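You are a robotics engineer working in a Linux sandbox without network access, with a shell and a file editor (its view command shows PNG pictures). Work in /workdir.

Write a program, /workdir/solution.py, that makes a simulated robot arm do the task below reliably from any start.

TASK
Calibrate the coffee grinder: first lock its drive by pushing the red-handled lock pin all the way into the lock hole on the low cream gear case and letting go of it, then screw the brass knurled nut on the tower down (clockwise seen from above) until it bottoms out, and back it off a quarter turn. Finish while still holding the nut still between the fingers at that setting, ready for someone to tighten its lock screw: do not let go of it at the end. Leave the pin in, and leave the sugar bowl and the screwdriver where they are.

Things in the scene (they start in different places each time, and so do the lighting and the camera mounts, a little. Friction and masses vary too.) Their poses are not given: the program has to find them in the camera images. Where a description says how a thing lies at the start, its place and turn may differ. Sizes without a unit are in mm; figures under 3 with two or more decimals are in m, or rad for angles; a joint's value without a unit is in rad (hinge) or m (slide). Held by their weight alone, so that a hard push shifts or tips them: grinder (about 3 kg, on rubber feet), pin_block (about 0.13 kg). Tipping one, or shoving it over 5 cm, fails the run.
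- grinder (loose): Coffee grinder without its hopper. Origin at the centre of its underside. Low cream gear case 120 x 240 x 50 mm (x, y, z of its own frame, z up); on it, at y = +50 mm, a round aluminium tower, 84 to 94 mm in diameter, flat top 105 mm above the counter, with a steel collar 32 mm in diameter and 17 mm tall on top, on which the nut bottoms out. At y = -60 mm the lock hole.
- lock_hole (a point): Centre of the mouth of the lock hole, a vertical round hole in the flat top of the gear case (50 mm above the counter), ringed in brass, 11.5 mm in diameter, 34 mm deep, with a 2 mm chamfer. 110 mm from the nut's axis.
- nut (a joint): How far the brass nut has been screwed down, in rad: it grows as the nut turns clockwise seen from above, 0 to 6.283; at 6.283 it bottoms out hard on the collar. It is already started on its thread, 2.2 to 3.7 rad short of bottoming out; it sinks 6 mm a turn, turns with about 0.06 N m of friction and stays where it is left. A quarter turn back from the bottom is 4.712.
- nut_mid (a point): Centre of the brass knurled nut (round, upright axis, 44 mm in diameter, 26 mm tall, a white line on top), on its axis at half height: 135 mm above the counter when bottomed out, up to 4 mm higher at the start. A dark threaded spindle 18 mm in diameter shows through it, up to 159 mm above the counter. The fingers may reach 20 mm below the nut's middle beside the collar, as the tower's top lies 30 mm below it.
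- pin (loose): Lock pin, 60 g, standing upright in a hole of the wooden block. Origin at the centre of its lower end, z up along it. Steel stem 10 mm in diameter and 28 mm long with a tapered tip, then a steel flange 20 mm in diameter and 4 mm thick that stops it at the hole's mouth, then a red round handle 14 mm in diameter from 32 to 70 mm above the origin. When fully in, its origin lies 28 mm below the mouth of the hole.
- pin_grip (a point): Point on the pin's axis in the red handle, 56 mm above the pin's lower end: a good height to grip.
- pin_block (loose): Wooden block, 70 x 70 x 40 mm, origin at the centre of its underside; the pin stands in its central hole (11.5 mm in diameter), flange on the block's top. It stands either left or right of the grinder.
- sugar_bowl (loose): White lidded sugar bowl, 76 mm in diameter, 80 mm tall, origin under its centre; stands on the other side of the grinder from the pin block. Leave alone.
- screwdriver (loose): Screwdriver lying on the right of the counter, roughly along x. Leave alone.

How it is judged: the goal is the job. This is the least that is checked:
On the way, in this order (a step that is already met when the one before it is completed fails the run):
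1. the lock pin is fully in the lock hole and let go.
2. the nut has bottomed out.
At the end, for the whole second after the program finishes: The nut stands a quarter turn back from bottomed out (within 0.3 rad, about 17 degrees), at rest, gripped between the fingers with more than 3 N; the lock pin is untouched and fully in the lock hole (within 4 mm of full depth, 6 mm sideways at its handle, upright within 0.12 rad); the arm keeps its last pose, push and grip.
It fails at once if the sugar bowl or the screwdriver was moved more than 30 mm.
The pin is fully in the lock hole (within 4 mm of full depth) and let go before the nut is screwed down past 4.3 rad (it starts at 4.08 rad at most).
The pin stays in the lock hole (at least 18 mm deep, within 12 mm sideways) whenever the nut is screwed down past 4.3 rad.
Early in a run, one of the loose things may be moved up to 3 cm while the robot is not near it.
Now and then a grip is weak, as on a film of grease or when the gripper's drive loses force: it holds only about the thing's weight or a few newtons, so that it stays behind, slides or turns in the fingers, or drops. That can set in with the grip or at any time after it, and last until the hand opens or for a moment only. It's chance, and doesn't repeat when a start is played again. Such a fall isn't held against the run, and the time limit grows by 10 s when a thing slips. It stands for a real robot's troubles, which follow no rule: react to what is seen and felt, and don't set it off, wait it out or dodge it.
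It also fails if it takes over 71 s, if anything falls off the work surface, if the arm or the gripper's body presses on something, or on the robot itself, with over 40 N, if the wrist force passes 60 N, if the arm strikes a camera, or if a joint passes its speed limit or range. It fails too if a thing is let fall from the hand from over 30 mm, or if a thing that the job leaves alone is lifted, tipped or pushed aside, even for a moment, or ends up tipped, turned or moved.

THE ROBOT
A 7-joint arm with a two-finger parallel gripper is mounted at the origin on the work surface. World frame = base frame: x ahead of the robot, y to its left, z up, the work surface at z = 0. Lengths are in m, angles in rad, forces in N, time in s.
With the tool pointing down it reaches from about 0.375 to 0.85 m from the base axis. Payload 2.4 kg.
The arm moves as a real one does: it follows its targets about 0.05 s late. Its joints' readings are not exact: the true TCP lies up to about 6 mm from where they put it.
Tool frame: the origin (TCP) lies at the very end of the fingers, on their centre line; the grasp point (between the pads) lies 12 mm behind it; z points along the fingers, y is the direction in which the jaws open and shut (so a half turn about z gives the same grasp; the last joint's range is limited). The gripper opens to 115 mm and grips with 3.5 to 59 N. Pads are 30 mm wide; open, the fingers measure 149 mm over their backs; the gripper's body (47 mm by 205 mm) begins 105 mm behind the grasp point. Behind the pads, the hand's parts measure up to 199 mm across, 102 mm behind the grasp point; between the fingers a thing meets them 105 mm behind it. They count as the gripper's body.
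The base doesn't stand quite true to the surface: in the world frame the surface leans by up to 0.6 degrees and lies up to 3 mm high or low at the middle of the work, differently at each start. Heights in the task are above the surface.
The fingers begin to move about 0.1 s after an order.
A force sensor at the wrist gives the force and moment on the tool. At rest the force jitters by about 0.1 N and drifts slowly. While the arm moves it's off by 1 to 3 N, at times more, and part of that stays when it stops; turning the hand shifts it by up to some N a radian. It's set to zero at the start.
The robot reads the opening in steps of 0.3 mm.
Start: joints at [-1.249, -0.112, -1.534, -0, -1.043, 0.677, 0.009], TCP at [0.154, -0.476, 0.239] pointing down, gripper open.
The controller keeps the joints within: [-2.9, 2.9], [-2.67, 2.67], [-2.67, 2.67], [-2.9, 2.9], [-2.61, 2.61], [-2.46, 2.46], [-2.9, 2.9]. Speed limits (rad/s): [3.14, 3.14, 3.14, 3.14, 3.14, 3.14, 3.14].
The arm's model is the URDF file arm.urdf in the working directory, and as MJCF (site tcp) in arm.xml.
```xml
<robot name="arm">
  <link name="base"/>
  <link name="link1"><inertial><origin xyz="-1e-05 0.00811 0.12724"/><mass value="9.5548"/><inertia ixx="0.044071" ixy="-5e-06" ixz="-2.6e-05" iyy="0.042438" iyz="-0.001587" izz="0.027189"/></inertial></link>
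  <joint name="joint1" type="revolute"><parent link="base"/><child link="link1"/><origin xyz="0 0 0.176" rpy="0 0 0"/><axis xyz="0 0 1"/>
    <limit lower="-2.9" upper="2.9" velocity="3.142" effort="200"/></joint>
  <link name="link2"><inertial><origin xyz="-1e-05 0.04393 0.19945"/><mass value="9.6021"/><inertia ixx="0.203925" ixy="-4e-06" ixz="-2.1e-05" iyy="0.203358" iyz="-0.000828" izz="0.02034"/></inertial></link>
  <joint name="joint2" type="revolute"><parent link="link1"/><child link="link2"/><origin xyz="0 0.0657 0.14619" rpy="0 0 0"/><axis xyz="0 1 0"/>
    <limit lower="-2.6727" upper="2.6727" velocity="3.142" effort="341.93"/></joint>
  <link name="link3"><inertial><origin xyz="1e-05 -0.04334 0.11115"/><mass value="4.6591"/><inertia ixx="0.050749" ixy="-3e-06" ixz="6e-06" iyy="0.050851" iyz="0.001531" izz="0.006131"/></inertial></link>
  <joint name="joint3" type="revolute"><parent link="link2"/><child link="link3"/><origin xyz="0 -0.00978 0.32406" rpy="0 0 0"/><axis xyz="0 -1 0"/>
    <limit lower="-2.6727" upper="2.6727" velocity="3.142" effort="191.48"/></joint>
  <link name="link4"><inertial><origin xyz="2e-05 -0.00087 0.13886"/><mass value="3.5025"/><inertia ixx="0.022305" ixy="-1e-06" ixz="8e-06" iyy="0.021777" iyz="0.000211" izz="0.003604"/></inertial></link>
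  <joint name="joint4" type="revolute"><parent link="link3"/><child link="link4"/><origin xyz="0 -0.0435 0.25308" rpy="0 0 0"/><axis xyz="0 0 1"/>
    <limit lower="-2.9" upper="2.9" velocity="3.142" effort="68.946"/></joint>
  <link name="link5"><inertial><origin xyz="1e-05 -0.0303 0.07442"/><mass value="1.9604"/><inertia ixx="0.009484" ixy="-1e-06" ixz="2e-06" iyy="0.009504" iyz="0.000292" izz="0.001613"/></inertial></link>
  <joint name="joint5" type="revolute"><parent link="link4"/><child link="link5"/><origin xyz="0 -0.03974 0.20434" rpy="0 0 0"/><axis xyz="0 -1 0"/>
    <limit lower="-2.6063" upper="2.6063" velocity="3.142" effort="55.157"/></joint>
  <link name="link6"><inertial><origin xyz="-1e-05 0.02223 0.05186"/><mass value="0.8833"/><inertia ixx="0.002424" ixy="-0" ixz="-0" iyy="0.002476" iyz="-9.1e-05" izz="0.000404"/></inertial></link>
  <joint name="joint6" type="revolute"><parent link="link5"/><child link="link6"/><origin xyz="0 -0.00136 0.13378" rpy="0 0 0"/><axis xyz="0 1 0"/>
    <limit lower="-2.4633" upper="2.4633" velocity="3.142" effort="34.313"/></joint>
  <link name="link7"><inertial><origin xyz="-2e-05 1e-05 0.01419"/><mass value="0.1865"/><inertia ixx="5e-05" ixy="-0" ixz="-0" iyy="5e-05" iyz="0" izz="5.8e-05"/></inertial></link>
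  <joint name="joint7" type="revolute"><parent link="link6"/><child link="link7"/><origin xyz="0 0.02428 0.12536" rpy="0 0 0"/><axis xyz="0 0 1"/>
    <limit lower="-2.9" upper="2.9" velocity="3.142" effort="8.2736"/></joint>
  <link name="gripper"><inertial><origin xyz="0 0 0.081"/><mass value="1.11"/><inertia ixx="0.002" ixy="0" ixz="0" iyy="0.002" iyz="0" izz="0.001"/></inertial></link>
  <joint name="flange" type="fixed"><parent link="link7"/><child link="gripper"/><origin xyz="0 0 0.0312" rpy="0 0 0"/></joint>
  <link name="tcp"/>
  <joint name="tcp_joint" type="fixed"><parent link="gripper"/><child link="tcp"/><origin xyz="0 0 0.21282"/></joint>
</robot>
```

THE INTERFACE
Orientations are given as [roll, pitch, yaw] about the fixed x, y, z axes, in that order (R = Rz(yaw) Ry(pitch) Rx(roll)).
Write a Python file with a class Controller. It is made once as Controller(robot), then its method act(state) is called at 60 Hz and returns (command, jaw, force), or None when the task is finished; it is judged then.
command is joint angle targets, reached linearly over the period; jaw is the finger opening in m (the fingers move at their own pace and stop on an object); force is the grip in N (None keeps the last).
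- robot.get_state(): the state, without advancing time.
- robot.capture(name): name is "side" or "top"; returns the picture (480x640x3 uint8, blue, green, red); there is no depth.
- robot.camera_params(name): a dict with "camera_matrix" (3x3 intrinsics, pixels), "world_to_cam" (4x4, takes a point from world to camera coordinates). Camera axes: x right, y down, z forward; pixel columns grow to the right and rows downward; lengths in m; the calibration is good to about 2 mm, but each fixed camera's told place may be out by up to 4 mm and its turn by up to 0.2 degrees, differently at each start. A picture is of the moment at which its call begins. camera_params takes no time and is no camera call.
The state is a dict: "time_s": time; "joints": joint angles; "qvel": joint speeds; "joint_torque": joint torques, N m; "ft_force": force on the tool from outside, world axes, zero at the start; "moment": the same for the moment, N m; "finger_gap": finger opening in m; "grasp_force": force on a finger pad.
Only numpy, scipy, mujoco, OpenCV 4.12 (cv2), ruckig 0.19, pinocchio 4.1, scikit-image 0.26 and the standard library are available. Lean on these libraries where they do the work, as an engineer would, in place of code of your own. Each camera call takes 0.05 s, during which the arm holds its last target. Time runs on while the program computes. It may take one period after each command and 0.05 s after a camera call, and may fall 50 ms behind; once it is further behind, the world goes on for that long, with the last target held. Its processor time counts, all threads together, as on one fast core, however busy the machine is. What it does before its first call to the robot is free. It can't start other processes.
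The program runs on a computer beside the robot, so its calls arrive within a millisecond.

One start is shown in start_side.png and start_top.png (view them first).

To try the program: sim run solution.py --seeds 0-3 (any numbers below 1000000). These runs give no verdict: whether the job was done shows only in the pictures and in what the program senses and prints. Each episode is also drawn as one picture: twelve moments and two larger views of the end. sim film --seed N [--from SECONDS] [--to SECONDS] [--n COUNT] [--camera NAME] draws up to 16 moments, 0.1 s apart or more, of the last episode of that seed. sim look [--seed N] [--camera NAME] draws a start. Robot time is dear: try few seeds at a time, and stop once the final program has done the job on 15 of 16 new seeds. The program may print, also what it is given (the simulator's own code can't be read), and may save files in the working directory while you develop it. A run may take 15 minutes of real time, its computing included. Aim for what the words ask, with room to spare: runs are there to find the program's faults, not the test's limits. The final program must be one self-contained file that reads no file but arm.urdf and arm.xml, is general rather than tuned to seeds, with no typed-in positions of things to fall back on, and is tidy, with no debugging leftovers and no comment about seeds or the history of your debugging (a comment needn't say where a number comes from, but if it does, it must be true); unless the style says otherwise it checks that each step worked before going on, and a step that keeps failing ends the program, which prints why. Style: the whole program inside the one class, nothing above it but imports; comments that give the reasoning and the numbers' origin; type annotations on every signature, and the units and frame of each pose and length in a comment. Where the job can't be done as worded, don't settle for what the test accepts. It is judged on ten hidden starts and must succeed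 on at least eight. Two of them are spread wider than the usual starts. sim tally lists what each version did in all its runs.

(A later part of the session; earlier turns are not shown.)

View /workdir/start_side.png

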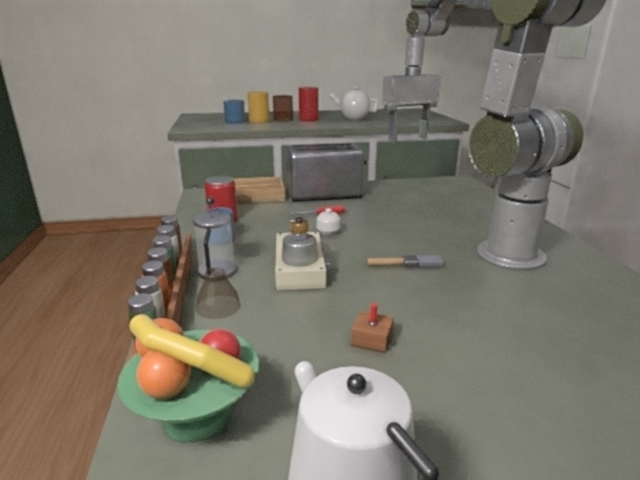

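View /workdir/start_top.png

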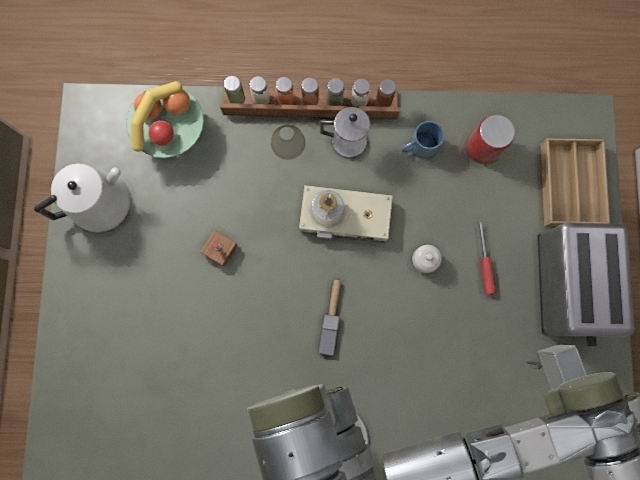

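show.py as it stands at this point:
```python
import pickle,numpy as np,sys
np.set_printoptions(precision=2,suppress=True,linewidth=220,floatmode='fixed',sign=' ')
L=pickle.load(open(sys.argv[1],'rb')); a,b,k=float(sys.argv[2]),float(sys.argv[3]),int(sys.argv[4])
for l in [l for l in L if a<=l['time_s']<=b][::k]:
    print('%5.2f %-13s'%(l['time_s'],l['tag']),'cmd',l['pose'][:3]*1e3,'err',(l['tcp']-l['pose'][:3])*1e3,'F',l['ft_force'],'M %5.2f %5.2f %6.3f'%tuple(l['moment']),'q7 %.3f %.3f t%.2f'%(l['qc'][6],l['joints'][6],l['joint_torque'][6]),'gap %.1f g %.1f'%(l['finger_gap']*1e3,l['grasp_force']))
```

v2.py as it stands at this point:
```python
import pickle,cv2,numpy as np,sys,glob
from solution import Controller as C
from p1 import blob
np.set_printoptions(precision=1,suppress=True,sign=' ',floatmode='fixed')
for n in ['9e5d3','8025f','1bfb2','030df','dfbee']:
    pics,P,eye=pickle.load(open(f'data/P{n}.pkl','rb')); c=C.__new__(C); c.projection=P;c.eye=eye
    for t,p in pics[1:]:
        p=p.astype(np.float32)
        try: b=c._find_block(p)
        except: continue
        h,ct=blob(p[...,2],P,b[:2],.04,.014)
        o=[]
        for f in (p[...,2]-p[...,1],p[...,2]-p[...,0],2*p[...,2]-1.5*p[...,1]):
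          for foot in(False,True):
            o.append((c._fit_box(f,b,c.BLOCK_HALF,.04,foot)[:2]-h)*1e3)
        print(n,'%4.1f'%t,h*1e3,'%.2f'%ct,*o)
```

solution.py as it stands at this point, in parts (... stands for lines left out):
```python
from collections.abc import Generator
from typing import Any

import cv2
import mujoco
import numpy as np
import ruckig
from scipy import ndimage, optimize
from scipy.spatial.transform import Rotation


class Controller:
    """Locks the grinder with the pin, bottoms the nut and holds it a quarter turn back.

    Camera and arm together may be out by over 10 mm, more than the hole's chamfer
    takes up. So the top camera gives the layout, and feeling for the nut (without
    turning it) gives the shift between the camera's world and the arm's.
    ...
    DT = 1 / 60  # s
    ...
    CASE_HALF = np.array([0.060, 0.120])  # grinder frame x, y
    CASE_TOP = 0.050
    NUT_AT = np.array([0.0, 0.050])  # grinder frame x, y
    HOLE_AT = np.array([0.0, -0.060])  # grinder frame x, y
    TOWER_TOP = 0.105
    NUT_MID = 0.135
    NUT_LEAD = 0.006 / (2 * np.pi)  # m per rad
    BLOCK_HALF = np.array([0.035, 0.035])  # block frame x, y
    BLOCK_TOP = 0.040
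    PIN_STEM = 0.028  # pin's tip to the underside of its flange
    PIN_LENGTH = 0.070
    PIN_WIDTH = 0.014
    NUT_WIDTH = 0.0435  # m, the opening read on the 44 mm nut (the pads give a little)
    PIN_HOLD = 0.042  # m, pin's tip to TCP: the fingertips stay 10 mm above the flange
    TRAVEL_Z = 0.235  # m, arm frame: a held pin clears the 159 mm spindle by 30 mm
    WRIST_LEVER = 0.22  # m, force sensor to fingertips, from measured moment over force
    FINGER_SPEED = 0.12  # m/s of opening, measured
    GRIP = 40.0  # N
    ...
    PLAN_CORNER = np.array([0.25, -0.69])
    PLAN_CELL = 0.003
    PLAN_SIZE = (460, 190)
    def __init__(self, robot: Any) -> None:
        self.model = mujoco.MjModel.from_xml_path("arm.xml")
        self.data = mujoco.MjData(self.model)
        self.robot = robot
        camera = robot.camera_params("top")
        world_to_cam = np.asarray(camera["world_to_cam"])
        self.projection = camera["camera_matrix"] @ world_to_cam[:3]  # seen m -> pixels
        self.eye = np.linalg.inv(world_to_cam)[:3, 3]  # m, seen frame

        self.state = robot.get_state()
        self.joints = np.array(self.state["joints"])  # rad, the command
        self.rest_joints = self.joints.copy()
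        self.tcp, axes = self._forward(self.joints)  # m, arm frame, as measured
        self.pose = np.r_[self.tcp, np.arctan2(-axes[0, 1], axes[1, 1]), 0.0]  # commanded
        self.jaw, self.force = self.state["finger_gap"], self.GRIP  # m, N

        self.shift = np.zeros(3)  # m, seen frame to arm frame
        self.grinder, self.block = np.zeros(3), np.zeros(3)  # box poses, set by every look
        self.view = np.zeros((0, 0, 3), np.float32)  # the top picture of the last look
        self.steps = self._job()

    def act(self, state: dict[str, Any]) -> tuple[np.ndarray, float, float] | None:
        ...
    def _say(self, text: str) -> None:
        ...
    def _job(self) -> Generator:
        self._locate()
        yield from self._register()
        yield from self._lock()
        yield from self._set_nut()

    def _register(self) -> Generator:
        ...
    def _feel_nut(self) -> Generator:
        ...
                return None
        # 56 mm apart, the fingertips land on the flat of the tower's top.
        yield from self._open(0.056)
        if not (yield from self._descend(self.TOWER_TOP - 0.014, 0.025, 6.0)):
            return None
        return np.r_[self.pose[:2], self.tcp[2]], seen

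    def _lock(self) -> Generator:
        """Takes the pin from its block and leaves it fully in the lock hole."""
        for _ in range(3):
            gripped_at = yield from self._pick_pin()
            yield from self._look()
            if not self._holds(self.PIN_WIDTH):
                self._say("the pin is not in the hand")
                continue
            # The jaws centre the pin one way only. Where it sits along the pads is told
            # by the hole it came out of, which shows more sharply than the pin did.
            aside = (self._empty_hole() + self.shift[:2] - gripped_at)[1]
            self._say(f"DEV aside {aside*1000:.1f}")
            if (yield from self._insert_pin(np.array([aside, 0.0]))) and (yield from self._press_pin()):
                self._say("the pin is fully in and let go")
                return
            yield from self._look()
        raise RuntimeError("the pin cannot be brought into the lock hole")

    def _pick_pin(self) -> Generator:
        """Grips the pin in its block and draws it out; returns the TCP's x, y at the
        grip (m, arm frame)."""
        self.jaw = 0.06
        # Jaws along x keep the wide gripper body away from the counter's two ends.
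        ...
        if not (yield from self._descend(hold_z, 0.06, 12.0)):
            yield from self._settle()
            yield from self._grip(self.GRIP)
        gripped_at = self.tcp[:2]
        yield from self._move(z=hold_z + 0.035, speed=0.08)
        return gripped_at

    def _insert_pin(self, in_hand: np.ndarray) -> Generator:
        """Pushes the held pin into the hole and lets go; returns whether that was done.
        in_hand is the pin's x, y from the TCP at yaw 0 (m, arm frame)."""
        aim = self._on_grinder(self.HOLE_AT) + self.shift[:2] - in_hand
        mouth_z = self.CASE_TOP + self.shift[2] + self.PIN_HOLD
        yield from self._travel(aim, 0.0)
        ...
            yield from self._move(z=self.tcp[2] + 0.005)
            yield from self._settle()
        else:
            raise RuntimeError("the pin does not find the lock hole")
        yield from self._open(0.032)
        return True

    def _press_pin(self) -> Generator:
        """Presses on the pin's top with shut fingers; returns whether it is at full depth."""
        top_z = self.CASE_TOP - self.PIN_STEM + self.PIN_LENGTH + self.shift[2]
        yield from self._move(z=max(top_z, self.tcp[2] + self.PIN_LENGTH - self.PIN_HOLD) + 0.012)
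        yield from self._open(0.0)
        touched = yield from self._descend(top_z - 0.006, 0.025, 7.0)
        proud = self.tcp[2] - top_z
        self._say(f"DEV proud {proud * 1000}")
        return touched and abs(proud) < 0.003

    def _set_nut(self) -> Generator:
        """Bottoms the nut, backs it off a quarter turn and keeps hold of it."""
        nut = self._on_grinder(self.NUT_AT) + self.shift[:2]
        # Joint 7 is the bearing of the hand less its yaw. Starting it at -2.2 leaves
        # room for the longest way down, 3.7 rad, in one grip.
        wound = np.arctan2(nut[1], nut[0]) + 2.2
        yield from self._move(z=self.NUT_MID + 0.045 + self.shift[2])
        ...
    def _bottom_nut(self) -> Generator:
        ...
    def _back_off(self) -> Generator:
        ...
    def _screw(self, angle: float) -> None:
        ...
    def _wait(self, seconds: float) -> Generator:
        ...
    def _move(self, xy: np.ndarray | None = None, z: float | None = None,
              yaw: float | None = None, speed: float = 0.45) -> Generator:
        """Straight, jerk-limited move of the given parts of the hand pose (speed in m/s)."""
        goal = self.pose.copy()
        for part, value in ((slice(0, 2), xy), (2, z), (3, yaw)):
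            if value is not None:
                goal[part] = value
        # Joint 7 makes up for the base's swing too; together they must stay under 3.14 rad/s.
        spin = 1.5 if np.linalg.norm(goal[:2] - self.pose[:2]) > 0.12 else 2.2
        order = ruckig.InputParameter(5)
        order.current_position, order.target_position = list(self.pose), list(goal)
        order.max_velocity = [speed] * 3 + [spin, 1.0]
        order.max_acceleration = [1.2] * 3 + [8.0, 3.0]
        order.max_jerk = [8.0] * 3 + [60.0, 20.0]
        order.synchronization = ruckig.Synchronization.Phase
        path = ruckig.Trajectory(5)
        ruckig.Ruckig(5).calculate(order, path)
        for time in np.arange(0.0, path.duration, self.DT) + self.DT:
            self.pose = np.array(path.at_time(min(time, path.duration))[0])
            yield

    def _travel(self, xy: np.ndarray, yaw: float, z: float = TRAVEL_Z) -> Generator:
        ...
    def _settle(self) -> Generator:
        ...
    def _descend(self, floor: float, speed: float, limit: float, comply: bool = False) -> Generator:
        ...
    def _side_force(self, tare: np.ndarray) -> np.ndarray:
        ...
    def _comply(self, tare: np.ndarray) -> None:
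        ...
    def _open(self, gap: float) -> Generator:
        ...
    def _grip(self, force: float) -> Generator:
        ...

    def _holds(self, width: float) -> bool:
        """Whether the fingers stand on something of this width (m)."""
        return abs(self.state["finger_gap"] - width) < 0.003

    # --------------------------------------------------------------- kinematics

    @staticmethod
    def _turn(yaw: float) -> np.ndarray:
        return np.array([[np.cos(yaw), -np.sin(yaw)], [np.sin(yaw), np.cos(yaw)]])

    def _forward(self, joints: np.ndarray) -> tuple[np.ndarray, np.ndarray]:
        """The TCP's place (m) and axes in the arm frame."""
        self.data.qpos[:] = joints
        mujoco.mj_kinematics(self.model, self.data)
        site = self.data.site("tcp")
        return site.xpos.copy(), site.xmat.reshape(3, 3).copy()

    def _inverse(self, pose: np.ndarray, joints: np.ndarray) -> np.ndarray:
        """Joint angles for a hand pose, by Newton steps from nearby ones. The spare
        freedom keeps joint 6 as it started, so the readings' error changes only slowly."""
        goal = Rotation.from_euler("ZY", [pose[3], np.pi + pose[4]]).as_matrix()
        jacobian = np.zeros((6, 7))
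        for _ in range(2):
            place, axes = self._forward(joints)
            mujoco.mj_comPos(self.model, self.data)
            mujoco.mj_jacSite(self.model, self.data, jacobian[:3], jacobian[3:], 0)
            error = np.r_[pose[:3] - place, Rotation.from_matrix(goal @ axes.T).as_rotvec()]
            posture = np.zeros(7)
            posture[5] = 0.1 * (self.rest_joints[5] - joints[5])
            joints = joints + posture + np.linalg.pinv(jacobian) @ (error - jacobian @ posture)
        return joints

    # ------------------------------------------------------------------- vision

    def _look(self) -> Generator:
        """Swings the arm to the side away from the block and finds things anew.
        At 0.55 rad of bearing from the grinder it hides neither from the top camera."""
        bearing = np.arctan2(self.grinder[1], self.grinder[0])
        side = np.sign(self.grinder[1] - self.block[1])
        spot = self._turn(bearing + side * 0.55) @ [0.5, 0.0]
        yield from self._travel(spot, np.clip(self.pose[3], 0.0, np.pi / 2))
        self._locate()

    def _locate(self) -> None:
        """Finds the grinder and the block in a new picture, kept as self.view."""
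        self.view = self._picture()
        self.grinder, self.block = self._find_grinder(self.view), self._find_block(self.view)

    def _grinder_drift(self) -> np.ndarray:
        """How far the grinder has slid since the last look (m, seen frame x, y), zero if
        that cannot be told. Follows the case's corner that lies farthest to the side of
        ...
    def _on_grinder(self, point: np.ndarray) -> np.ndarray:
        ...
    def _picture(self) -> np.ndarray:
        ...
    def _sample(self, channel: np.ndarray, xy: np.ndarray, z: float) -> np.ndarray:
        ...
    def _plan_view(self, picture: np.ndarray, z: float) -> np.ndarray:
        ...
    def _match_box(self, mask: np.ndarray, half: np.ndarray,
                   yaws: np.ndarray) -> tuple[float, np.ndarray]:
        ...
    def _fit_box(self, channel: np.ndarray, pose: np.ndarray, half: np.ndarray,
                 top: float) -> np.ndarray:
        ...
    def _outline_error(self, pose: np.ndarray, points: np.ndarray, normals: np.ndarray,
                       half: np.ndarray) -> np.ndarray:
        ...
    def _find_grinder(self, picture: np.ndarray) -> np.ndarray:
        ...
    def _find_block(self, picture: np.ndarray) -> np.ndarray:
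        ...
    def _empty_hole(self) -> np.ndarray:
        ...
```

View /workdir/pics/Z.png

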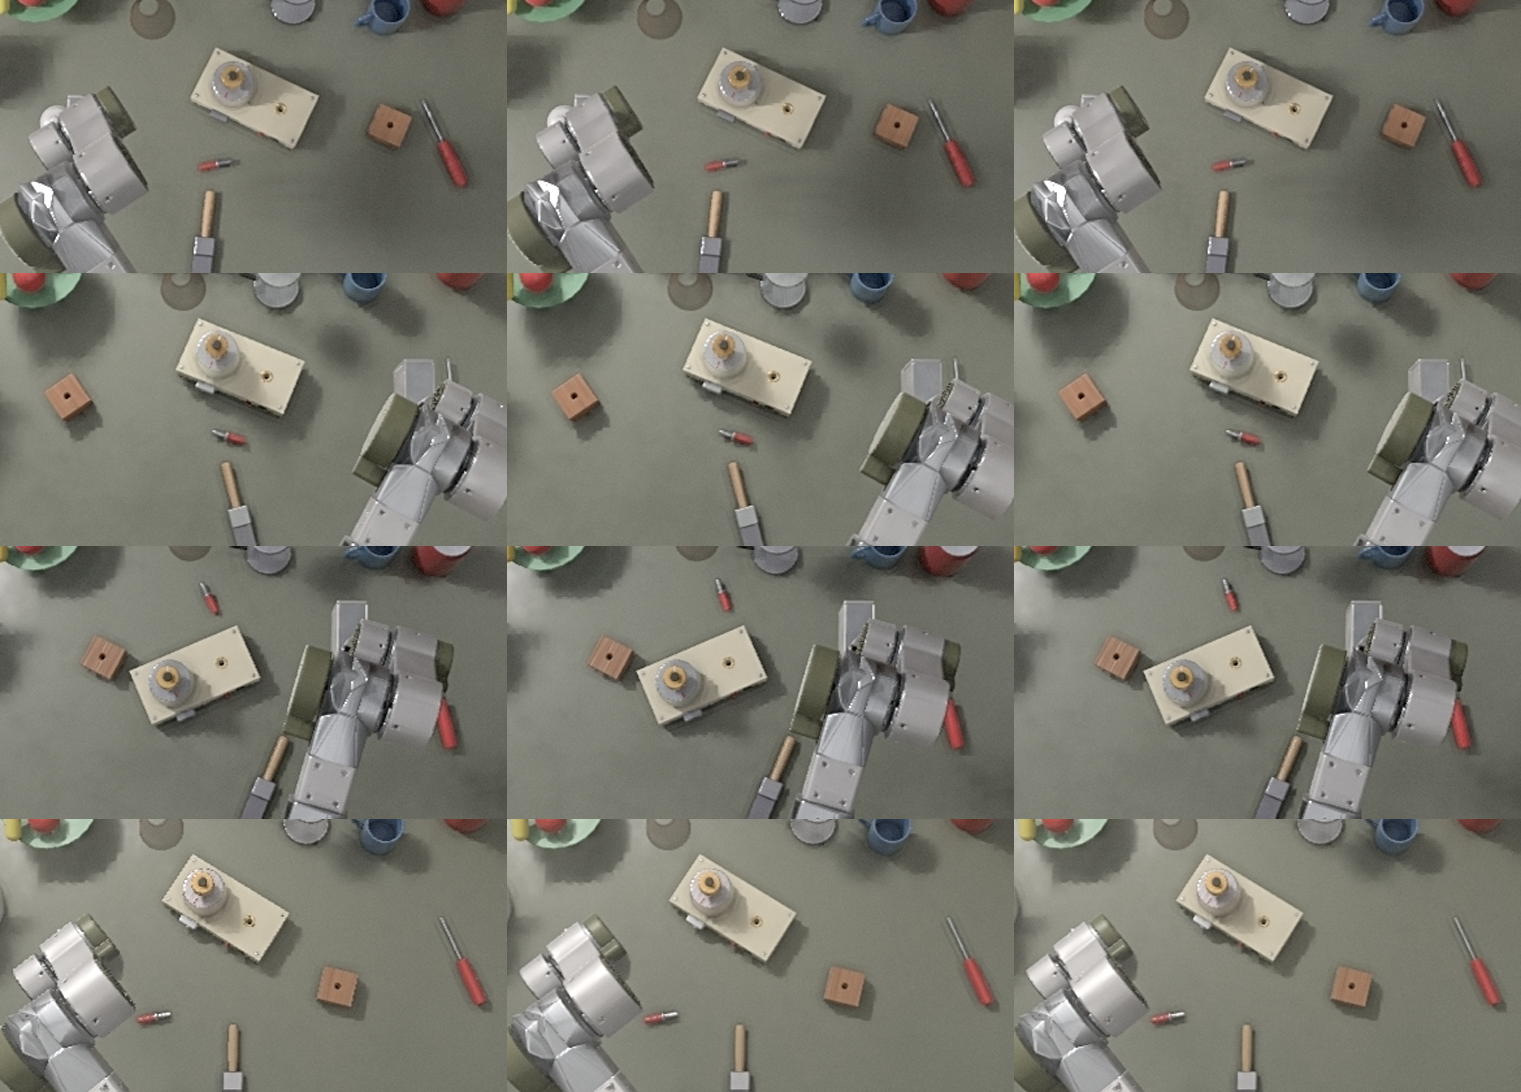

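```bash
cd /workdir; cat > e4.py <<'E'
exec(open('ed.py').read())
rep("from scipy.spatial.transform import Rotation\n","from scipy.spatial.transform import Rotation\nfrom skimage import measure\n")
body('_lock','''
    def _lock(self) -> Generator:
        """Leaves the pin fully in the lock hole, taking it from wherever it is."""
        for _ in range(4):
            if self._pin_stands_at(self.block[:2], self.BLOCK_TOP):
                inserted = yield from self._insert_from_block()
            elif self._pin_stands_at(self._on_grinder(self.HOLE_AT), self.CASE_TOP):
                inserted = True
            else:
                inserted = yield from self._insert_fallen_pin()
            if inserted and (yield from self._press_pin()):
                self._say("the pin is fully in and let go")
                return
            self._say("the pin is not in: looking for it")
            yield from self._open(0.04)
            yield from self._look()
        raise RuntimeError("the pin cannot be brought into the lock hole")
''')
body('_pick_pin','''
    def _insert_from_block(self) -> Generator:
        """Moves the pin from the block into the hole; returns whether that was done."""
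        self.jaw = 0.06
        # Jaws along x keep the wide gripper body away from the counter's two ends.
        yield from self._travel(self.block[:2] + self.shift[:2], np.pi / 2)
        hold_z = self.BLOCK_TOP - self.PIN_STEM + self.PIN_HOLD + self.shift[2]
        yield from self._move(z=hold_z + 0.04)
        yield from self._settle()
        if (yield from self._descend(hold_z, 0.06, 12.0)):
            return False
        yield from self._settle()
        yield from self._grip(self.GRIP)
        gripped_at = self.tcp[:2]
        yield from self._move(z=hold_z + 0.035, speed=0.08)
        yield from self._look()
        if not self._holds(self.PIN_WIDTH):
            return False
        # The jaws centre the pin one way only. Where it sits along the pads is told by
        # the hole it came out of; the hand's quarter turn takes that from y to x.
        aside = (self._empty_hole() + self.shift[:2] - gripped_at)[1]
        self._say(f"DEV aside {aside*1000:.1f}")
        return (yield from self._insert(np.array([aside, 0.0, -self.PIN_HOLD]), 0.0, 0.0))

    def _insert_fallen_pin(self) -> Generator:
        """Stands a fallen pin up in the hole; returns whether that was done.

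        The hand can neither reach under a lying pin nor lie flat at the hole, so the
        right angle is shared: it grips leaning one way and inserts leaning the other.
        There is sure to be room to lean at the case's free end, so that happens there.
        """
        lying = self._find_fallen_pin()
        if lying is None:
            yield from self._look(block_side=True)
            lying = self._find_fallen_pin()
        if lying is None:
            raise RuntimeError("the pin is lost from sight")
        handle, heading, floor = lying
        self._say(f"the pin has fallen to {np.round(handle, 3)}")

        # Of the two yaws that grip it, take the one that leaves joint 7 near its middle.
        bearing = np.arctan2(handle[1], handle[0])
        yaw = bearing + (heading - bearing + np.pi / 2) % np.pi - np.pi / 2
        sense = np.sign(np.cos(heading - yaw))
        self.jaw = 0.04
        # 3 mm off the handle's middle, the 30 mm pads keep 7 mm from the flange.
        yield from self._travel(handle + self.shift[:2] - self._turn(heading) @ [0.003, 0.0], yaw)
        yield from self._move(z=floor + self.shift[2] + 0.03)
        if not (yield from self._grip_lying_pin(floor)):
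            return False

        # Lay it down beside the hole, its tip towards the tower.
        forward = self._turn(self.grinder[2])[:, 1]
        yaw = self.grinder[2] + sense * np.pi / 2
        spot = self._on_grinder(np.array([-0.03, -0.09])) + self.shift[:2]
        yield from self._travel(spot, yaw)
        yield from self._move(z=self.CASE_TOP + self.shift[2] + 0.025)
        if not self._holds(self.PIN_WIDTH):
            return False
        yield from self._descend(self.CASE_TOP + self.shift[2] - 0.01, 0.025, 6.0)
        # The fingers stay around it, so it cannot roll away while the hand leans back.
        yield from self._open(0.03)
        lean = np.radians(40)
        corner = 0.015 * np.array([np.cos(lean), np.sin(lean)])  # pad's low corner to TCP
        yield from self._move(z=self.pose[2] + 0.008)
        yield from self._move(xy=spot + forward * (corner[0] - 0.005), z=self.pose[2] + corner[1],
                              tilt=-sense * lean)
        if not (yield from self._grip_lying_pin(self.CASE_TOP + corner[1])):
            return False

        # The low corner is now 59 mm from the tip. Lying on flange and handle, the pin
        # slopes up by 3 mm in 38, which puts the tip 12.5 mm above the case.
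        upright = np.pi / 2 + 3 / 38
        reach, drop = self._turn(-upright) @ (np.array([0.059, 0.0125 - 0.001]) - corner)
        yield from self._move(z=self.pose[2] + 0.03, speed=0.08)
        yield from self._move(z=self.TRAVEL_Z, tilt=0.0)
        # After a half turn the hand leans away from the tower once more.
        return (yield from self._insert(np.r_[-forward * reach, drop], yaw - sense * np.pi,
                                        sense * (upright - lean)))

    def _grip_lying_pin(self, touch_z: float) -> Generator:
        """Touches down at about TCP height touch_z (m above the counter), rises 1 mm and
        grips; returns whether the handle is between the fingers."""
        yield from self._settle()
        yield from self._descend(touch_z + self.shift[2] - 0.012, 0.025, 6.0)
        self._say(f"DEV touch {(self.tcp[2]-touch_z-self.shift[2])*1000:.1f}")
        yield from self._move(z=self.pose[2] + 0.001)
        yield from self._wait(0.3)
        yield from self._grip(self.GRIP)
        return self._holds(self.PIN_WIDTH)
''')
body('_insert_pin','''
    def _insert(self, tip: np.ndarray, yaw: float, tilt: float) -> Generator:
        """Pushes the held pin into the hole and lets go; returns whether that was done.
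        At this yaw and tilt the pin is upright, with its tip at TCP + tip (m, arm frame)."""
        aim = self._on_grinder(self.HOLE_AT) + self.shift[:2] - tip[:2]
        mouth_z = self.CASE_TOP + self.shift[2] - tip[2]
        yield from self._travel(aim, yaw)
        yield from self._move(tilt=tilt)
        yield from self._move(z=mouth_z + 0.03)
        yield from self._settle()
        # Chamfer and taper take up about 3.5 mm, so tries 5 mm apart leave no gaps.
        # The pin's place is least sure along the pads, so those tries come first.
        for step in ((0, 0), (-1, 0), (1, 0), (0, 1), (0, -1), (-1, 1), (1, -1), (-1, -1), (1, 1),
                     (-2, 0), (2, 0)):
            tare = self.state["moment"].copy()
            yield from self._move(xy=aim + self._turn(yaw) @ step * 0.005)
            yield from self._settle()
            if not self._holds(self.PIN_WIDTH):
                return False
            # A pin that has slid down in the fingers is home early, and resists the side step.
            if np.linalg.norm(self._side_force(tare)) > 4.0:
                yield from self._move(xy=self.tcp[:2])
                break
            # On a leaning hand the push itself makes a moment that would pass for a side force.
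            yield from self._descend(mouth_z - self.PIN_STEM - 0.015, 0.03, 12.0, comply=tilt == 0)
            self._say(f"DEV seat {(self.tcp - np.r_[aim, mouth_z-self.PIN_STEM]) * 1000}")
            # On the rim it can slide up 10 mm at most, until its flange meets the fingers.
            if self.tcp[2] < mouth_z - 0.015:
                break
            yield from self._move(z=self.tcp[2] + 0.007)
            yield from self._settle()
        else:
            raise RuntimeError("the pin does not find the lock hole")
        yield from self._open(0.032)
        yield from self._move(z=self.tcp[2] + tip[2] + self.PIN_LENGTH + 0.012 + 0.03 * abs(tilt))
        return True
''')
body('_press_pin','''
    def _press_pin(self) -> Generator:
        """Presses on the pin's top with shut fingers; returns whether it is at full depth."""
        top_z = self.CASE_TOP - self.PIN_STEM + self.PIN_LENGTH + self.shift[2]
        yield from self._move(xy=self._on_grinder(self.HOLE_AT) + self.shift[:2], tilt=0.0)
        yield from self._open(0.0)
        yield from self._move(z=min(self.pose[2], top_z + 0.035))
        touched = yield from self._descend(top_z - 0.008, 0.025, 7.0)
        proud = self.tcp[2] - top_z
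        self._say(f"DEV proud {proud * 1000}")
        return touched and proud < 0.0025
''')
rep('''              yaw: float | None = None, speed: float = 0.45) -> Generator:''','''              yaw: float | None = None, tilt: float | None = None,
              speed: float = 0.45) -> Generator:''')
rep("(3, yaw)):","(3, yaw), (4, tilt)):")
rep("[spin, 1.0]","[spin, 0.6]");rep("[8.0, 3.0]","[8.0, 1.5]");rep("[60.0, 20.0]","[60.0, 8.0]")
body('_travel','''
    def _travel(self, xy: np.ndarray, yaw: float) -> Generator:
        """Rises clear of everything, then crosses to xy (m, arm frame), fingers down."""
        yield from self._move(z=self.TRAVEL_Z)
        yield from self._move(xy=xy, yaw=yaw, tilt=0.0)
''')
body('_look','''
    def _look(self, block_side: bool = False) -> Generator:
        """Swings the arm to the side away from the block and finds things anew: at 0.6 rad
        of bearing from the grinder it hides neither from the top camera. From the block's
        side, only a new picture is taken, to see what the arm was hiding."""
        bearing = np.arctan2(self.grinder[1], self.grinder[0])
        side = np.sign(self.grinder[1] - self.block[1]) * (-1 if block_side else 1)
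        spot = self._turn(bearing + side * 0.6) @ [0.5, 0.0]
        yield from self._travel(spot, np.clip(self.pose[3], 0.0, np.pi / 2))
        if block_side:
            self.view = self._picture()
        else:
            self._locate()
''')
rep('''        self._locate()
        yield from self._register()''','''        self._locate()
        self.first_view = self.view
        yield from self._register()''')
rep('''        self.view = np.zeros((0, 0, 3), np.float32)  # the top picture of the last look
''','''        self.view = self.first_view = np.zeros((0, 0, 3))  # top pictures: last look, first look
''')
s=s.rstrip('\n')+'''

    @staticmethod
    def _redness(picture: np.ndarray) -> np.ndarray:
        """About 0.3 on the pin's handle, under 0.1 on wood, cream and counter."""
        blue, green, red = cv2.split(picture)
        return (red + blue - 2 * green) / (red + 20)

    def _pin_stands_at(self, xy: np.ndarray, top: float) -> bool:
        """Whether the last look shows the handle over a hole at xy, height top (m, seen frame)."""
        grid = xy + np.mgrid[-4:5, -4:5].transpose(1, 2, 0) * 0.001
        return self._sample(self._redness(self.view), grid, top + 0.03).mean() > 0.17

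    def _find_fallen_pin(self) -> tuple[np.ndarray, float, float] | None:
        """For a pin lying in the last picture: its handle's x, y, the heading from there to
        its tip, and the height it lies on (m and rad, seen frame). None if there is none."""
        for floor in (self.CASE_TOP, 0.0):
            z = floor + 0.008  # of the handle's axis
            red, was_red = (self._plan_view(self._redness(picture), z) > 0.15
                            for picture in (self.view, self.first_view))
            for blob in measure.regionprops(measure.label(red), was_red):
                handle = self.PLAN_CORNER + self.PLAN_CELL * np.array(blob.centroid)
                local = (handle - self.grinder[:2]) @ self._turn(self.grinder[2])
                on_case = (np.abs(local) < self.CASE_HALF).all()
                # The handle covers 14 x 38 = 532 mm^2, and was not there at first.
                if (on_case == (floor > 0) and 300e-6 < blob.area * self.PLAN_CELL ** 2 < 1000e-6
                        and blob.intensity_mean < 0.5 and np.linalg.norm(handle) < 0.85):
                    headings = (blob.orientation, blob.orientation + np.pi)
                    return handle, max(headings, key=lambda way: self._stem_contrast(handle, way, z)), floor
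        return None

    def _stem_contrast(self, handle: np.ndarray, heading: float, z: float) -> float:
        """How much a stem leading off a handle at x, y, z (m, seen frame) would stand out,
        bright or dark, from both of its sides."""
        grid = np.mgrid[24:47, -13:14].transpose(1, 2, 0) * 0.001 @ self._turn(heading).T + handle
        across = self._sample(self.view[..., 1], grid, z)
        left, right = across[:, 9:-9] - across[:, :1], across[:, 9:-9] - across[:, -1:]
        return np.maximum(np.minimum(left, right), np.minimum(-left, -right)).max(axis=1).mean()
'''
done()
E
python e4.py; cat > v7.py <<'E'
import pickle,cv2,numpy as np,sys
from solution import Controller as C
for n in sys.argv[1:]:
    pics,P,eye=pickle.load(open(f'data/P{n}.pkl','rb')); c=C.__new__(C); c.projection=P;c.eye=eye
    c.first_view=pics[0][1].astype(np.float32)
    for t,p in pics[1:]:
        c.view=p.astype(np.float32); c.grinder=c._find_grinder(c.view); r=c._find_fallen_pin()
        print(n,r,r and [c._stem_contrast(r[0],r[1]+k,.008) for k in(0,np.pi)])
E
python v7.py ff53a 3bef2 3d4f0 0a7ca
cat > droptail.py <<'E'

_B2=Controller
class Controller(_B2):
    looks=0
    def _look(s,**kw):
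        s.looks+=1; n=0; k=int(s.eye[0]*1e6)%40+65
        for _ in super()._look(**kw):
            n+=1
            if n==k and s.looks==2: s.jaw=.03
            yield
E
cat solution.py devtail.py droptail.py > dev2.py; sim run dev2.py --seeds 10,12 | grep -v -e scores -e printed -e drift -e pinch
```

```text
ff53a None None
ff53a (array([0.44795714, 0.10474286]), -1.379369326267544, 0.0) [np.float32(53.650352), np.float32(2.0709915)]
ff53a (array([0.44774286, 0.10495714]), -1.343549838207796, 0.0) [np.float32(44.085865), np.float32(1.527175)]
ff53a (array([0.448     , 0.10543478]), -1.3363217508589627, 0.0) [np.float32(34.039204), np.float32(2.545065)]
ff53a (array([0.44791429, 0.10525714]), -1.3524800197591929, 0.0) [np.float32(46.225563), np.float32(1.2833812)]
3bef2 None None
3bef2 (array([0.47290789, 0.05277632]), 1.261582329608637, 0.0) [np.float32(39.249725), np.float32(2.8365953)]
3bef2 (array([0.47285714, 0.05298701]), 1.281869432587137, 0.0) [np.float32(40.899143), np.float32(1.9741015)]
3bef2 (array([0.47273077, 0.05303846]), 1.2837086011303676, 0.0) [np.float32(40.412117), np.float32(2.011421)]
3bef2 (array([0.47285714, 0.05298701]), 1.281869432587137, 0.0) [np.float32(40.52775), np.float32(2.9670773)]
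3d4f0 None None
3d4f0 (array([0.68248387, 0.10812903]), 0.46978131177718746, 0.0) [np.float32(37.877865), np.float32(19.919886)]
3d4f0 (array([0.68841489, 0.09542553]), 0.32228024722202114, 0.0) [np.float32(53.159275), np.float32(5.532287)]
3d4f0 (array([0.6886383 , 0.09526596]), 0.3265808487660201, 0.0) [np.float32(53.49137), np.float32(5.332398)]
3d4f0 (array([0.6886383 , 0.09526596]), 0.3265808487660201, 0.0) [np.float32(54.004642), np.float32(5.48986)]
0a7ca None None
0a7ca (array([0.38271429, 0.26252381]), -1.4433480513872208, 0.0) [np.float32(87.22918), np.float32(0.41188183)]
0a7ca (array([0.38271429, 0.26233333]), -1.3793927985827, 0.0) [np.float32(111.35699), np.float32(2.8516865)]
0a7ca (array([0.38262903, 0.2621129 ]), -1.357879733270189, 0.0) [np.float32(109.195114), np.float32(2.4142084)]
0a7ca (array([0.38252381, 0.26185714]), -1.3813207984079794, 0.0) [np.float32(110.53628), np.float32(2.1131682)]
seed 10: ran (65.9 s, 0.4 s of it while the program computed)
  peaks (forces smoothed over 0.04 s; joint_speed as a share of its limit): {'wrist_N': 19.13, 'joint_speed': 0.7}
    id ff53a
     10.8 s  DEV grinder moved [  6.2 -20.7  -1.5]
     10.8 s  nut felt [-4.1 -0.6 -1. ] mm from where it is seen
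     18.8 s  the pin is not in: looking for it
     19.1 s  the pin has fallen to [0.45 0.1 ]
     24.0 s  DEV touch 1.2
     33.1 s  DEV touch 0.8
     42.5 s  DEV seat [ 0.16  1.15 31.81]
     45.0 s  DEV seat [3.18 5.57 4.36]
     50.5 s  DEV proud -1.3818483564184691
     50.5 s  the pin is fully in and let go
     58.2 s  the nut bottomed out after 2.96 rad
     60.6 s  DEV rise 1.37
     60.9 s  holding the nut a quarter turn back
     61.9 s  DEV end grip 40.0
     64.5 s  DEV nut line now 4.69 (want 4.71)
seed 12: ran (65.68 s, 0.53 s of it while the program computed)
  peaks (forces smoothed over 0.04 s; joint_speed as a share of its limit): {'wrist_N': 18.52, 'joint_speed': 0.7}
    id 3bef2
     11.9 s  DEV grinder moved [-13.1   9.2   0.4]
     11.9 s  nut felt [-7.9 -3.4 -1. ] mm from where it is seen
     20.1 s  the pin is not in: looking for it
     20.6 s  the pin has fallen to [0.48 0.06]
     24.5 s  DEV touch -0.9
     32.4 s  DEV touch 1.0
     41.8 s  DEV seat [ 0.23  1.36 34.49]
     44.2 s  DEV seat [3.27 4.93 7.22]
     49.7 s  DEV proud -0.6065414943711156
     49.7 s  the pin is fully in and let go
     57.7 s  the nut bottomed out after 3.20 rad
     60.2 s  DEV rise 1.39
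     60.5 s  holding the nut a quarter turn back
     61.5 s  DEV end grip 40.0
     64.2 s  DEV nut line now 4.81 (want 4.71)
seed 10 drawn, picture: /workdir/pics/film_37_10.png
seed 12 drawn, picture: /workdir/pics/film_37_12.png
2 run
```

```bash
cd /workdir; sim film --seed 12 --from 24 --to 49 --n 16 --camera side; python show.py data/L3bef2.pkl 27 47 18 | cut -c1-190
```

View /workdir/pics/film_37_12.png

```text
picture: /workdir/pics/part_1_12.png
27.01 travel/move   cmd [535.99 -13.31 235.00] err [-13.02  12.39  -0.98] F [ 3.47 -1.08  0.18] M -0.05 -0.03  0.020 q7 -1.226 -1.220 t-0.30 gap 13.2 g 40.0
27.31 insert/move   cmd [552.61 -29.92 234.83] err [-1.14 -0.81 -2.20] F [ 0.75  0.61 -0.45] M  0.09  0.06  0.024 q7 -1.231 -1.230 t-0.28 gap 13.2 g 40.0
27.61 insert/move   cmd [552.61 -29.92 188.68] err [ 2.59 -1.41 23.38] F [-0.79  0.99  0.90] M  0.03 -0.01  0.007 q7 -1.231 -1.231 t-0.33 gap 13.2 g 40.0
27.91 insert/move   cmd [552.61 -29.92  93.03] err [-1.11 -1.22 15.96] F [-1.52 -1.58 -1.11] M -0.02  0.02  0.014 q7 -1.231 -1.231 t-0.30 gap 13.2 g 40.0
28.21 insert/descen cmd [552.61 -29.92  73.98] err [ 0.25 -1.35 -1.27] F [ 1.14 -0.26 -0.62] M -0.02 -0.04  0.025 q7 -1.231 -1.231 t-0.32 gap 13.2 g 40.0
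28.51 insert/descen cmd [552.61 -29.92  67.73] err [-0.21 -0.17  1.28] F [-0.07 -0.13 -0.48] M  0.01  0.07  0.018 q7 -1.231 -1.231 t-0.32 gap 13.2 g 40.0
28.81 insert/descen cmd [552.61 -29.92  60.23] err [ 0.96  0.03  3.48] F [ 0.49  0.01  0.18] M  0.00  0.03  0.009 q7 -1.231 -1.231 t-0.29 gap 13.2 g 40.0
29.11 insert/descen cmd [552.61 -29.92  52.73] err [ 0.16  0.07  1.93] F [ 0.82  0.02 -0.20] M -0.01  0.04  0.025 q7 -1.231 -1.231 t-0.29 gap 13.2 g 40.0
29.41 insert/open   cmd [552.61 -29.92  49.07] err [ 0.11  0.06  0.00] F [-2.05  0.13 14.95] M  0.05  0.88  0.001 q7 -1.231 -1.231 t-0.26 gap 13.4 g 46.2
29.71 insert/move   cmd [552.61 -29.92  49.47] err [ 3.25 -0.17 -0.12] F [ 2.58 -0.52  4.80] M -0.13 -0.48  0.029 q7 -1.231 -1.231 t-0.27 gap 29.3 g 2.4
30.01 insert/move   cmd [552.61 -29.92  57.07] err [-3.43  0.09 -4.12] F [ 1.09 -0.41  0.15] M  0.00  0.01  0.013 q7 -1.231 -1.231 t-0.24 gap 29.9 g 0.0
30.31 insert/move   cmd [552.77 -29.53  57.70] err [ 1.86  2.23  1.64] F [ 1.79  0.34 -0.04] M  0.01 -0.07  0.020 q7 -1.277 -1.259 t-0.38 gap 29.9 g 0.0
30.61 insert/move   cmd [553.33 -28.16  59.89] err [ 0.31  0.83  2.14] F [ 0.02 -0.08  0.07] M -0.17  0.08  0.016 q7 -1.449 -1.410 t-0.41 gap 29.9 g 0.0
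30.91 insert/move   cmd [553.96 -26.61  62.37] err [ 2.14 -0.77  2.30] F [ 0.81 -0.08 -0.36] M -0.37  0.17  0.010 q7 -1.653 -1.613 t-0.40 gap 29.9 g 0.0
31.21 insert/move   cmd [554.58 -25.07  64.85] err [ 5.23 -3.58  5.21] F [ 0.78  0.91  0.69] M -0.52  0.27  0.035 q7 -1.850 -1.813 t-0.40 gap 29.9 g 0.0
31.51 insert/move   cmd [555.01 -24.02  66.52] err [ 1.79 -3.35  0.81] F [ 0.50 -0.40 -0.22] M -0.70  0.31  0.024 q7 -1.973 -1.959 t-0.33 gap 29.9 g 0.0
31.81 grip_l/settle cmd [555.06 -23.91  66.71] err [ 0.06  0.04  0.74] F [ 1.05 -0.40  0.22] M -0.70  0.30  0.031 q7 -1.987 -1.987 t-0.30 gap 29.9 g 0.0
32.11 grip_l/descen cmd [555.06 -23.91  62.13] err [ 0.11  0.21  2.17] F [ 0.70 -0.03  0.18] M -0.72  0.32  0.044 q7 -1.993 -1.991 t-0.32 gap 29.9 g 0.0
32.41 grip_l/move   cmd [555.06 -23.91  59.67] err [ 1.02 -0.19 -0.11] F [-4.53 -3.48 12.38] M  0.22  0.65  0.550 q7 -1.996 -2.000 t-0.24 gap 29.9 g 6.1
32.71 grip_l/wait   cmd [555.06 -23.91  60.62] err [ 1.52 -0.40 -0.75] F [ 0.65  1.61  2.33] M -0.09  0.21  0.191 q7 -1.994 -1.996 t0.34 gap 29.9 g 1.2
33.01 grip_l/grip   cmd [555.06 -23.91  60.62] err [ 1.42 -0.96 -0.32] F [ 0.67  0.20  0.13] M -0.69  0.30  0.018 q7 -1.994 -1.995 t0.32 gap 27.4 g 0.0
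33.31 insert/move   cmd [555.06 -23.91  60.62] err [ 0.34 -0.39 -0.08] F [ 0.95 -0.06 -0.11] M -0.72  0.31  0.024 q7 -1.994 -1.995 t0.33 gap 12.9 g 39.8
33.61 insert/move   cmd [555.06 -23.91  77.95] err [-3.00  2.67 -7.13] F [ 0.23  0.68 -1.92] M -0.74  0.36  0.067 q7 -1.972 -1.978 t0.34 gap 12.9 g 39.8
33.91 insert/move   cmd [555.06 -23.91  90.63] err [ 0.14  0.24  1.63] F [ 1.21 -0.38  0.54] M -0.75  0.27 -0.007 q7 -1.957 -1.957 t0.29 gap 12.9 g 39.8
34.21 insert/move   cmd [555.06 -23.91  99.98] err [-2.64 -1.95 -6.76] F [ 1.25 -0.26 -0.98] M -0.82  0.37  0.044 q7 -1.902 -1.923 t0.40 gap 12.9 g 39.8
34.51 insert/move   cmd [555.06 -23.91 132.76] err [-1.09 -1.68 -7.95] F [ 0.78 -0.10  0.14] M -0.61  0.28  0.027 q7 -1.708 -1.751 t0.39 gap 12.9 g 39.8
34.81 insert/move   cmd [555.06 -23.91 169.98] err [-0.32 -1.21 -7.15] F [ 2.00 -0.68 -0.35] M -0.41  0.19  0.024 q7 -1.502 -1.541 t0.40 gap 12.9 g 39.8
35.11 insert/move   cmd [555.06 -23.91 207.11] err [ 0.49 -0.89 -3.44] F [ 0.82 -1.37 -0.93] M -0.20  0.11  0.011 q7 -1.326 -1.357 t0.36 gap 12.9 g 39.8
35.41 insert/move   cmd [555.06 -23.91 232.16] err [-0.20  0.64  0.79] F [ 1.05  0.15  0.09] M  0.00  0.02  0.018 q7 -1.229 -1.239 t0.30 gap 12.9 g 39.8
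35.71 travel/move   cmd [555.09 -23.90 235.00] err [-1.07 -0.39  0.38] F [ 0.43 -0.23 -0.21] M -0.01  0.03  0.018 q7 -1.217 -1.220 t0.34 gap 12.9 g 39.8
36.01 travel/move   cmd [559.15 -22.91 235.00] err [-2.08 -0.77  0.19] F [-0.37  0.25 -1.22] M  0.01  0.04  0.011 q7 -0.860 -0.977 t0.65 gap 12.9 g 39.7
36.31 travel/move   cmd [566.69 -21.08 235.00] err [-2.13 -0.76 -0.09] F [ 0.97 -0.52 -0.88] M  0.01  0.01  0.007 q7 -0.197 -0.326 t0.64 gap 12.9 g 39.7
36.61 travel/move   cmd [574.24 -19.25 235.00] err [-2.12 -0.75 -0.20] F [ 1.24 -0.17 -0.54] M  0.01 -0.00 -0.002 q7 0.467 0.337 t0.62 gap 12.9 g 39.7
36.91 travel/move   cmd [581.79 -17.41 235.00] err [-2.07 -0.79 -0.33] F [ 0.38 -0.23  0.20] M  0.02 -0.00  0.011 q7 1.130 1.001 t0.58 gap 12.9 g 39.7
37.21 travel/move   cmd [589.03 -15.65 235.00] err [-1.67 -0.70 -0.45] F [-0.08  0.71 -0.66] M -0.01 -0.02 -0.021 q7 1.767 1.658 t0.53 gap 12.9 g 39.7
37.51 insert/move   cmd [590.99 -15.18 235.00] err [-0.55 -0.39 -0.64] F [-0.16  0.43 -0.40] M -0.01 -0.00 -0.004 q7 1.939 1.938 t0.31 gap 12.9 g 39.8
37.81 insert/move   cmd [590.99 -15.18 235.00] err [ 1.67  2.29 -0.55] F [ 0.84  0.71 -0.34] M  0.05 -0.12  0.004 q7 1.913 1.925 t-0.31 gap 12.9 g 39.8
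38.11 insert/move   cmd [590.99 -15.18 235.00] err [-0.73  0.76  0.23] F [-0.12  0.90 -0.25] M -0.20  0.07 -0.011 q7 1.804 1.830 t-0.37 gap 12.9 g 39.8
38.41 insert/move   cmd [590.99 -15.18 235.00] err [ 0.05 -0.51  0.41] F [-0.21  0.37  0.30] M -0.41  0.16 -0.010 q7 1.661 1.690 t-0.38 gap 12.9 g 39.8
38.71 insert/move   cmd [590.99 -15.18 235.00] err [ 0.75 -1.30  0.10] F [ 0.14  0.49 -0.39] M -0.62  0.25 -0.035 q7 1.512 1.542 t-0.38 gap 12.9 g 39.8
39.01 insert/move   cmd [590.99 -15.18 235.00] err [ 3.24 -3.59  2.79] F [ 0.37 -0.45 -0.23] M -0.80  0.30 -0.047 q7 1.368 1.396 t-0.36 gap 12.9 g 39.8
39.31 insert/move   cmd [590.99 -15.18 235.00] err [ 2.78 -4.31  0.51] F [ 0.41 -0.07 -0.08] M -0.95  0.40 -0.034 q7 1.246 1.266 t-0.28 gap 12.9 g 39.8
39.61 insert/move   cmd [590.99 -15.18 235.00] err [ 0.41 -1.32 -0.41] F [ 0.18  0.28 -0.80] M -1.02  0.43 -0.020 q7 1.208 1.210 t-0.30 gap 12.9 g 39.8
39.91 insert/move   cmd [590.99 -15.18 218.83] err [  0.69   0.11  12.64] F [ 0.49  0.65  1.46] M -0.89  0.30 -0.111 q7 1.185 1.197 t-0.33 gap 12.9 g 39.8
40.21 insert/move   cmd [590.99 -15.18 143.27] err [ 0.02 -1.63 13.59] F [-1.17  1.94 -0.20] M -1.09  0.43 -0.049 q7 1.077 1.096 t-0.37 gap 12.9 g 39.8
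40.51 insert/settle cmd [590.99 -15.18 126.49] err [ 1.13 -1.35 -0.72] F [ 0.38  0.53  0.64] M -0.91  0.33 -0.070 q7 1.054 1.054 t-0.30 gap 12.9 g 39.8
40.81 insert/descen cmd [590.99 -15.18 126.49] err [ 0.32 -0.11 -0.22] F [-0.22  0.49 -0.32] M -1.01  0.41 -0.043 q7 1.054 1.054 t-0.21 gap 12.9 g 39.8
41.11 insert/descen cmd [590.99 -15.18 117.99] err [ 0.87 -0.66  4.20] F [-0.24  0.63  0.01] M -0.98  0.39 -0.045 q7 1.042 1.044 t-0.28 gap 12.9 g 39.8
41.41 insert/descen cmd [590.99 -15.18 108.99] err [-0.30 -0.13  1.81] F [-0.13  1.07 -0.01] M -1.01  0.41 -0.040 q7 1.029 1.032 t-0.32 gap 12.9 g 39.8
41.71 insert/descen cmd [590.99 -15.18  99.99] err [-0.26  0.51  3.26] F [-0.61 -0.25  8.06] M  0.27 -0.06 -0.002 q7 1.017 1.019 t-0.31 gap 12.9 g 39.8
42.01 insert/move   cmd [590.99 -15.18 109.52] err [ 0.05  0.40 -5.91] F [-0.74  0.45 -0.68] M -1.02  0.46  0.014 q7 1.030 1.026 t0.31 gap 12.9 g 39.8
42.31 insert/move   cmd [591.94 -12.83 109.98] err [-1.52 -1.27 -1.73] F [ 0.05  0.41 -0.07] M -0.99  0.39 -0.045 q7 1.033 1.031 t0.34 gap 12.9 g 39.7
42.61 insert/settle cmd [592.87 -10.55 109.98] err [-1.32  0.40  0.38] F [-0.19  0.48 -0.23] M -1.02  0.41 -0.034 q7 1.035 1.035 t0.33 gap 12.9 g 39.7
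42.91 insert/descen cmd [592.87 -10.55 109.48] err [-0.39  0.02  0.52] F [ 0.08  0.22 -0.43] M -1.00  0.39 -0.033 q7 1.034 1.035 t0.30 gap 12.9 g 39.7
43.21 insert/descen cmd [592.87 -10.55 100.48] err [ 0.58 -0.63  3.62] F [-0.90  0.07 -0.45] M -0.99  0.41 -0.032 q7 1.021 1.025 t-0.27 gap 12.9 g 39.7
43.51 insert/descen cmd [592.87 -10.55  91.48] err [ 1.05 -0.94  1.92] F [ 1.12 -0.71 -0.02] M -1.10  0.09 -0.388 q7 1.009 1.011 t-0.27 gap 12.9 g 39.7
43.81 insert/descen cmd [592.87 -10.55  82.48] err [ 0.91 -0.77  1.61] F [ 1.81 -1.19  0.59] M -1.14 -0.04 -0.535 q7 0.996 0.998 t-0.21 gap 12.9 g 39.8
44.11 insert/descen cmd [592.87 -10.55  73.48] err [ 0.88 -0.31  2.30] F [ 1.35 -1.81  5.33] M -0.44 -0.46 -0.622 q7 0.984 0.986 t-0.16 gap 12.9 g 39.8
44.41 insert/open   cmd [592.87 -10.55  75.71] err [-1.17  2.16 -1.89] F [-0.44  0.83 -0.55] M -0.93  0.47  0.093 q7 0.987 0.986 t0.28 gap 20.5 g 0.0
44.71 insert/move   cmd [592.87 -10.55  86.15] err [ -0.85   0.84 -10.23] F [ 0.04  0.51 -1.45] M -1.02  0.37 -0.069 q7 1.001 0.992 t0.35 gap 32.1 g 0.0
45.01 insert/move   cmd [592.87 -10.55 134.56] err [ 0.47  2.55 -3.63] F [ 0.26  0.82  1.41] M -0.80  0.31 -0.042 q7 1.070 1.061 t0.32 gap 32.1 g 0.0
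45.31 press_/move   cmd [592.86 -10.57 137.31] err [-0.44  0.61  1.62] F [-0.33  0.03  0.76] M -0.90  0.34 -0.070 q7 1.078 1.075 t0.31 gap 32.1 g 0.0
45.61 press_/move   cmd [592.74 -10.87 137.31] err [-2.11 -0.53 -1.57] F [-0.21  0.24 -0.26] M -0.87  0.31 -0.065 q7 1.158 1.134 t0.38 gap 32.1 g 0.0
45.91 press_/move   cmd [592.52 -11.41 137.31] err [-2.19  0.75  0.28] F [-0.44  0.04  0.18] M -0.72  0.29 -0.025 q7 1.314 1.282 t0.37 gap 32.1 g 0.0
46.21 press_/move   cmd [592.30 -11.95 137.31] err [-1.21  0.34 -0.10] F [ 0.76 -0.56 -0.20] M -0.56  0.21 -0.023 q7 1.486 1.452 t0.40 gap 32.1 g 0.0
46.51 press_/move   cmd [592.08 -12.49 137.31] err [-2.04  0.79 -0.33] F [ 0.25  0.35 -0.02] M -0.40  0.13 -0.022 q7 1.664 1.630 t0.39 gap 32.1 g 0.0
46.81 press_/move   cmd [591.86 -13.04 137.31] err [ 1.03  0.29  3.56] F [-0.05  0.69  0.65] M -0.20  0.03 -0.017 q7 1.833 1.802 t0.40 gap 32.1 g 0.0
```

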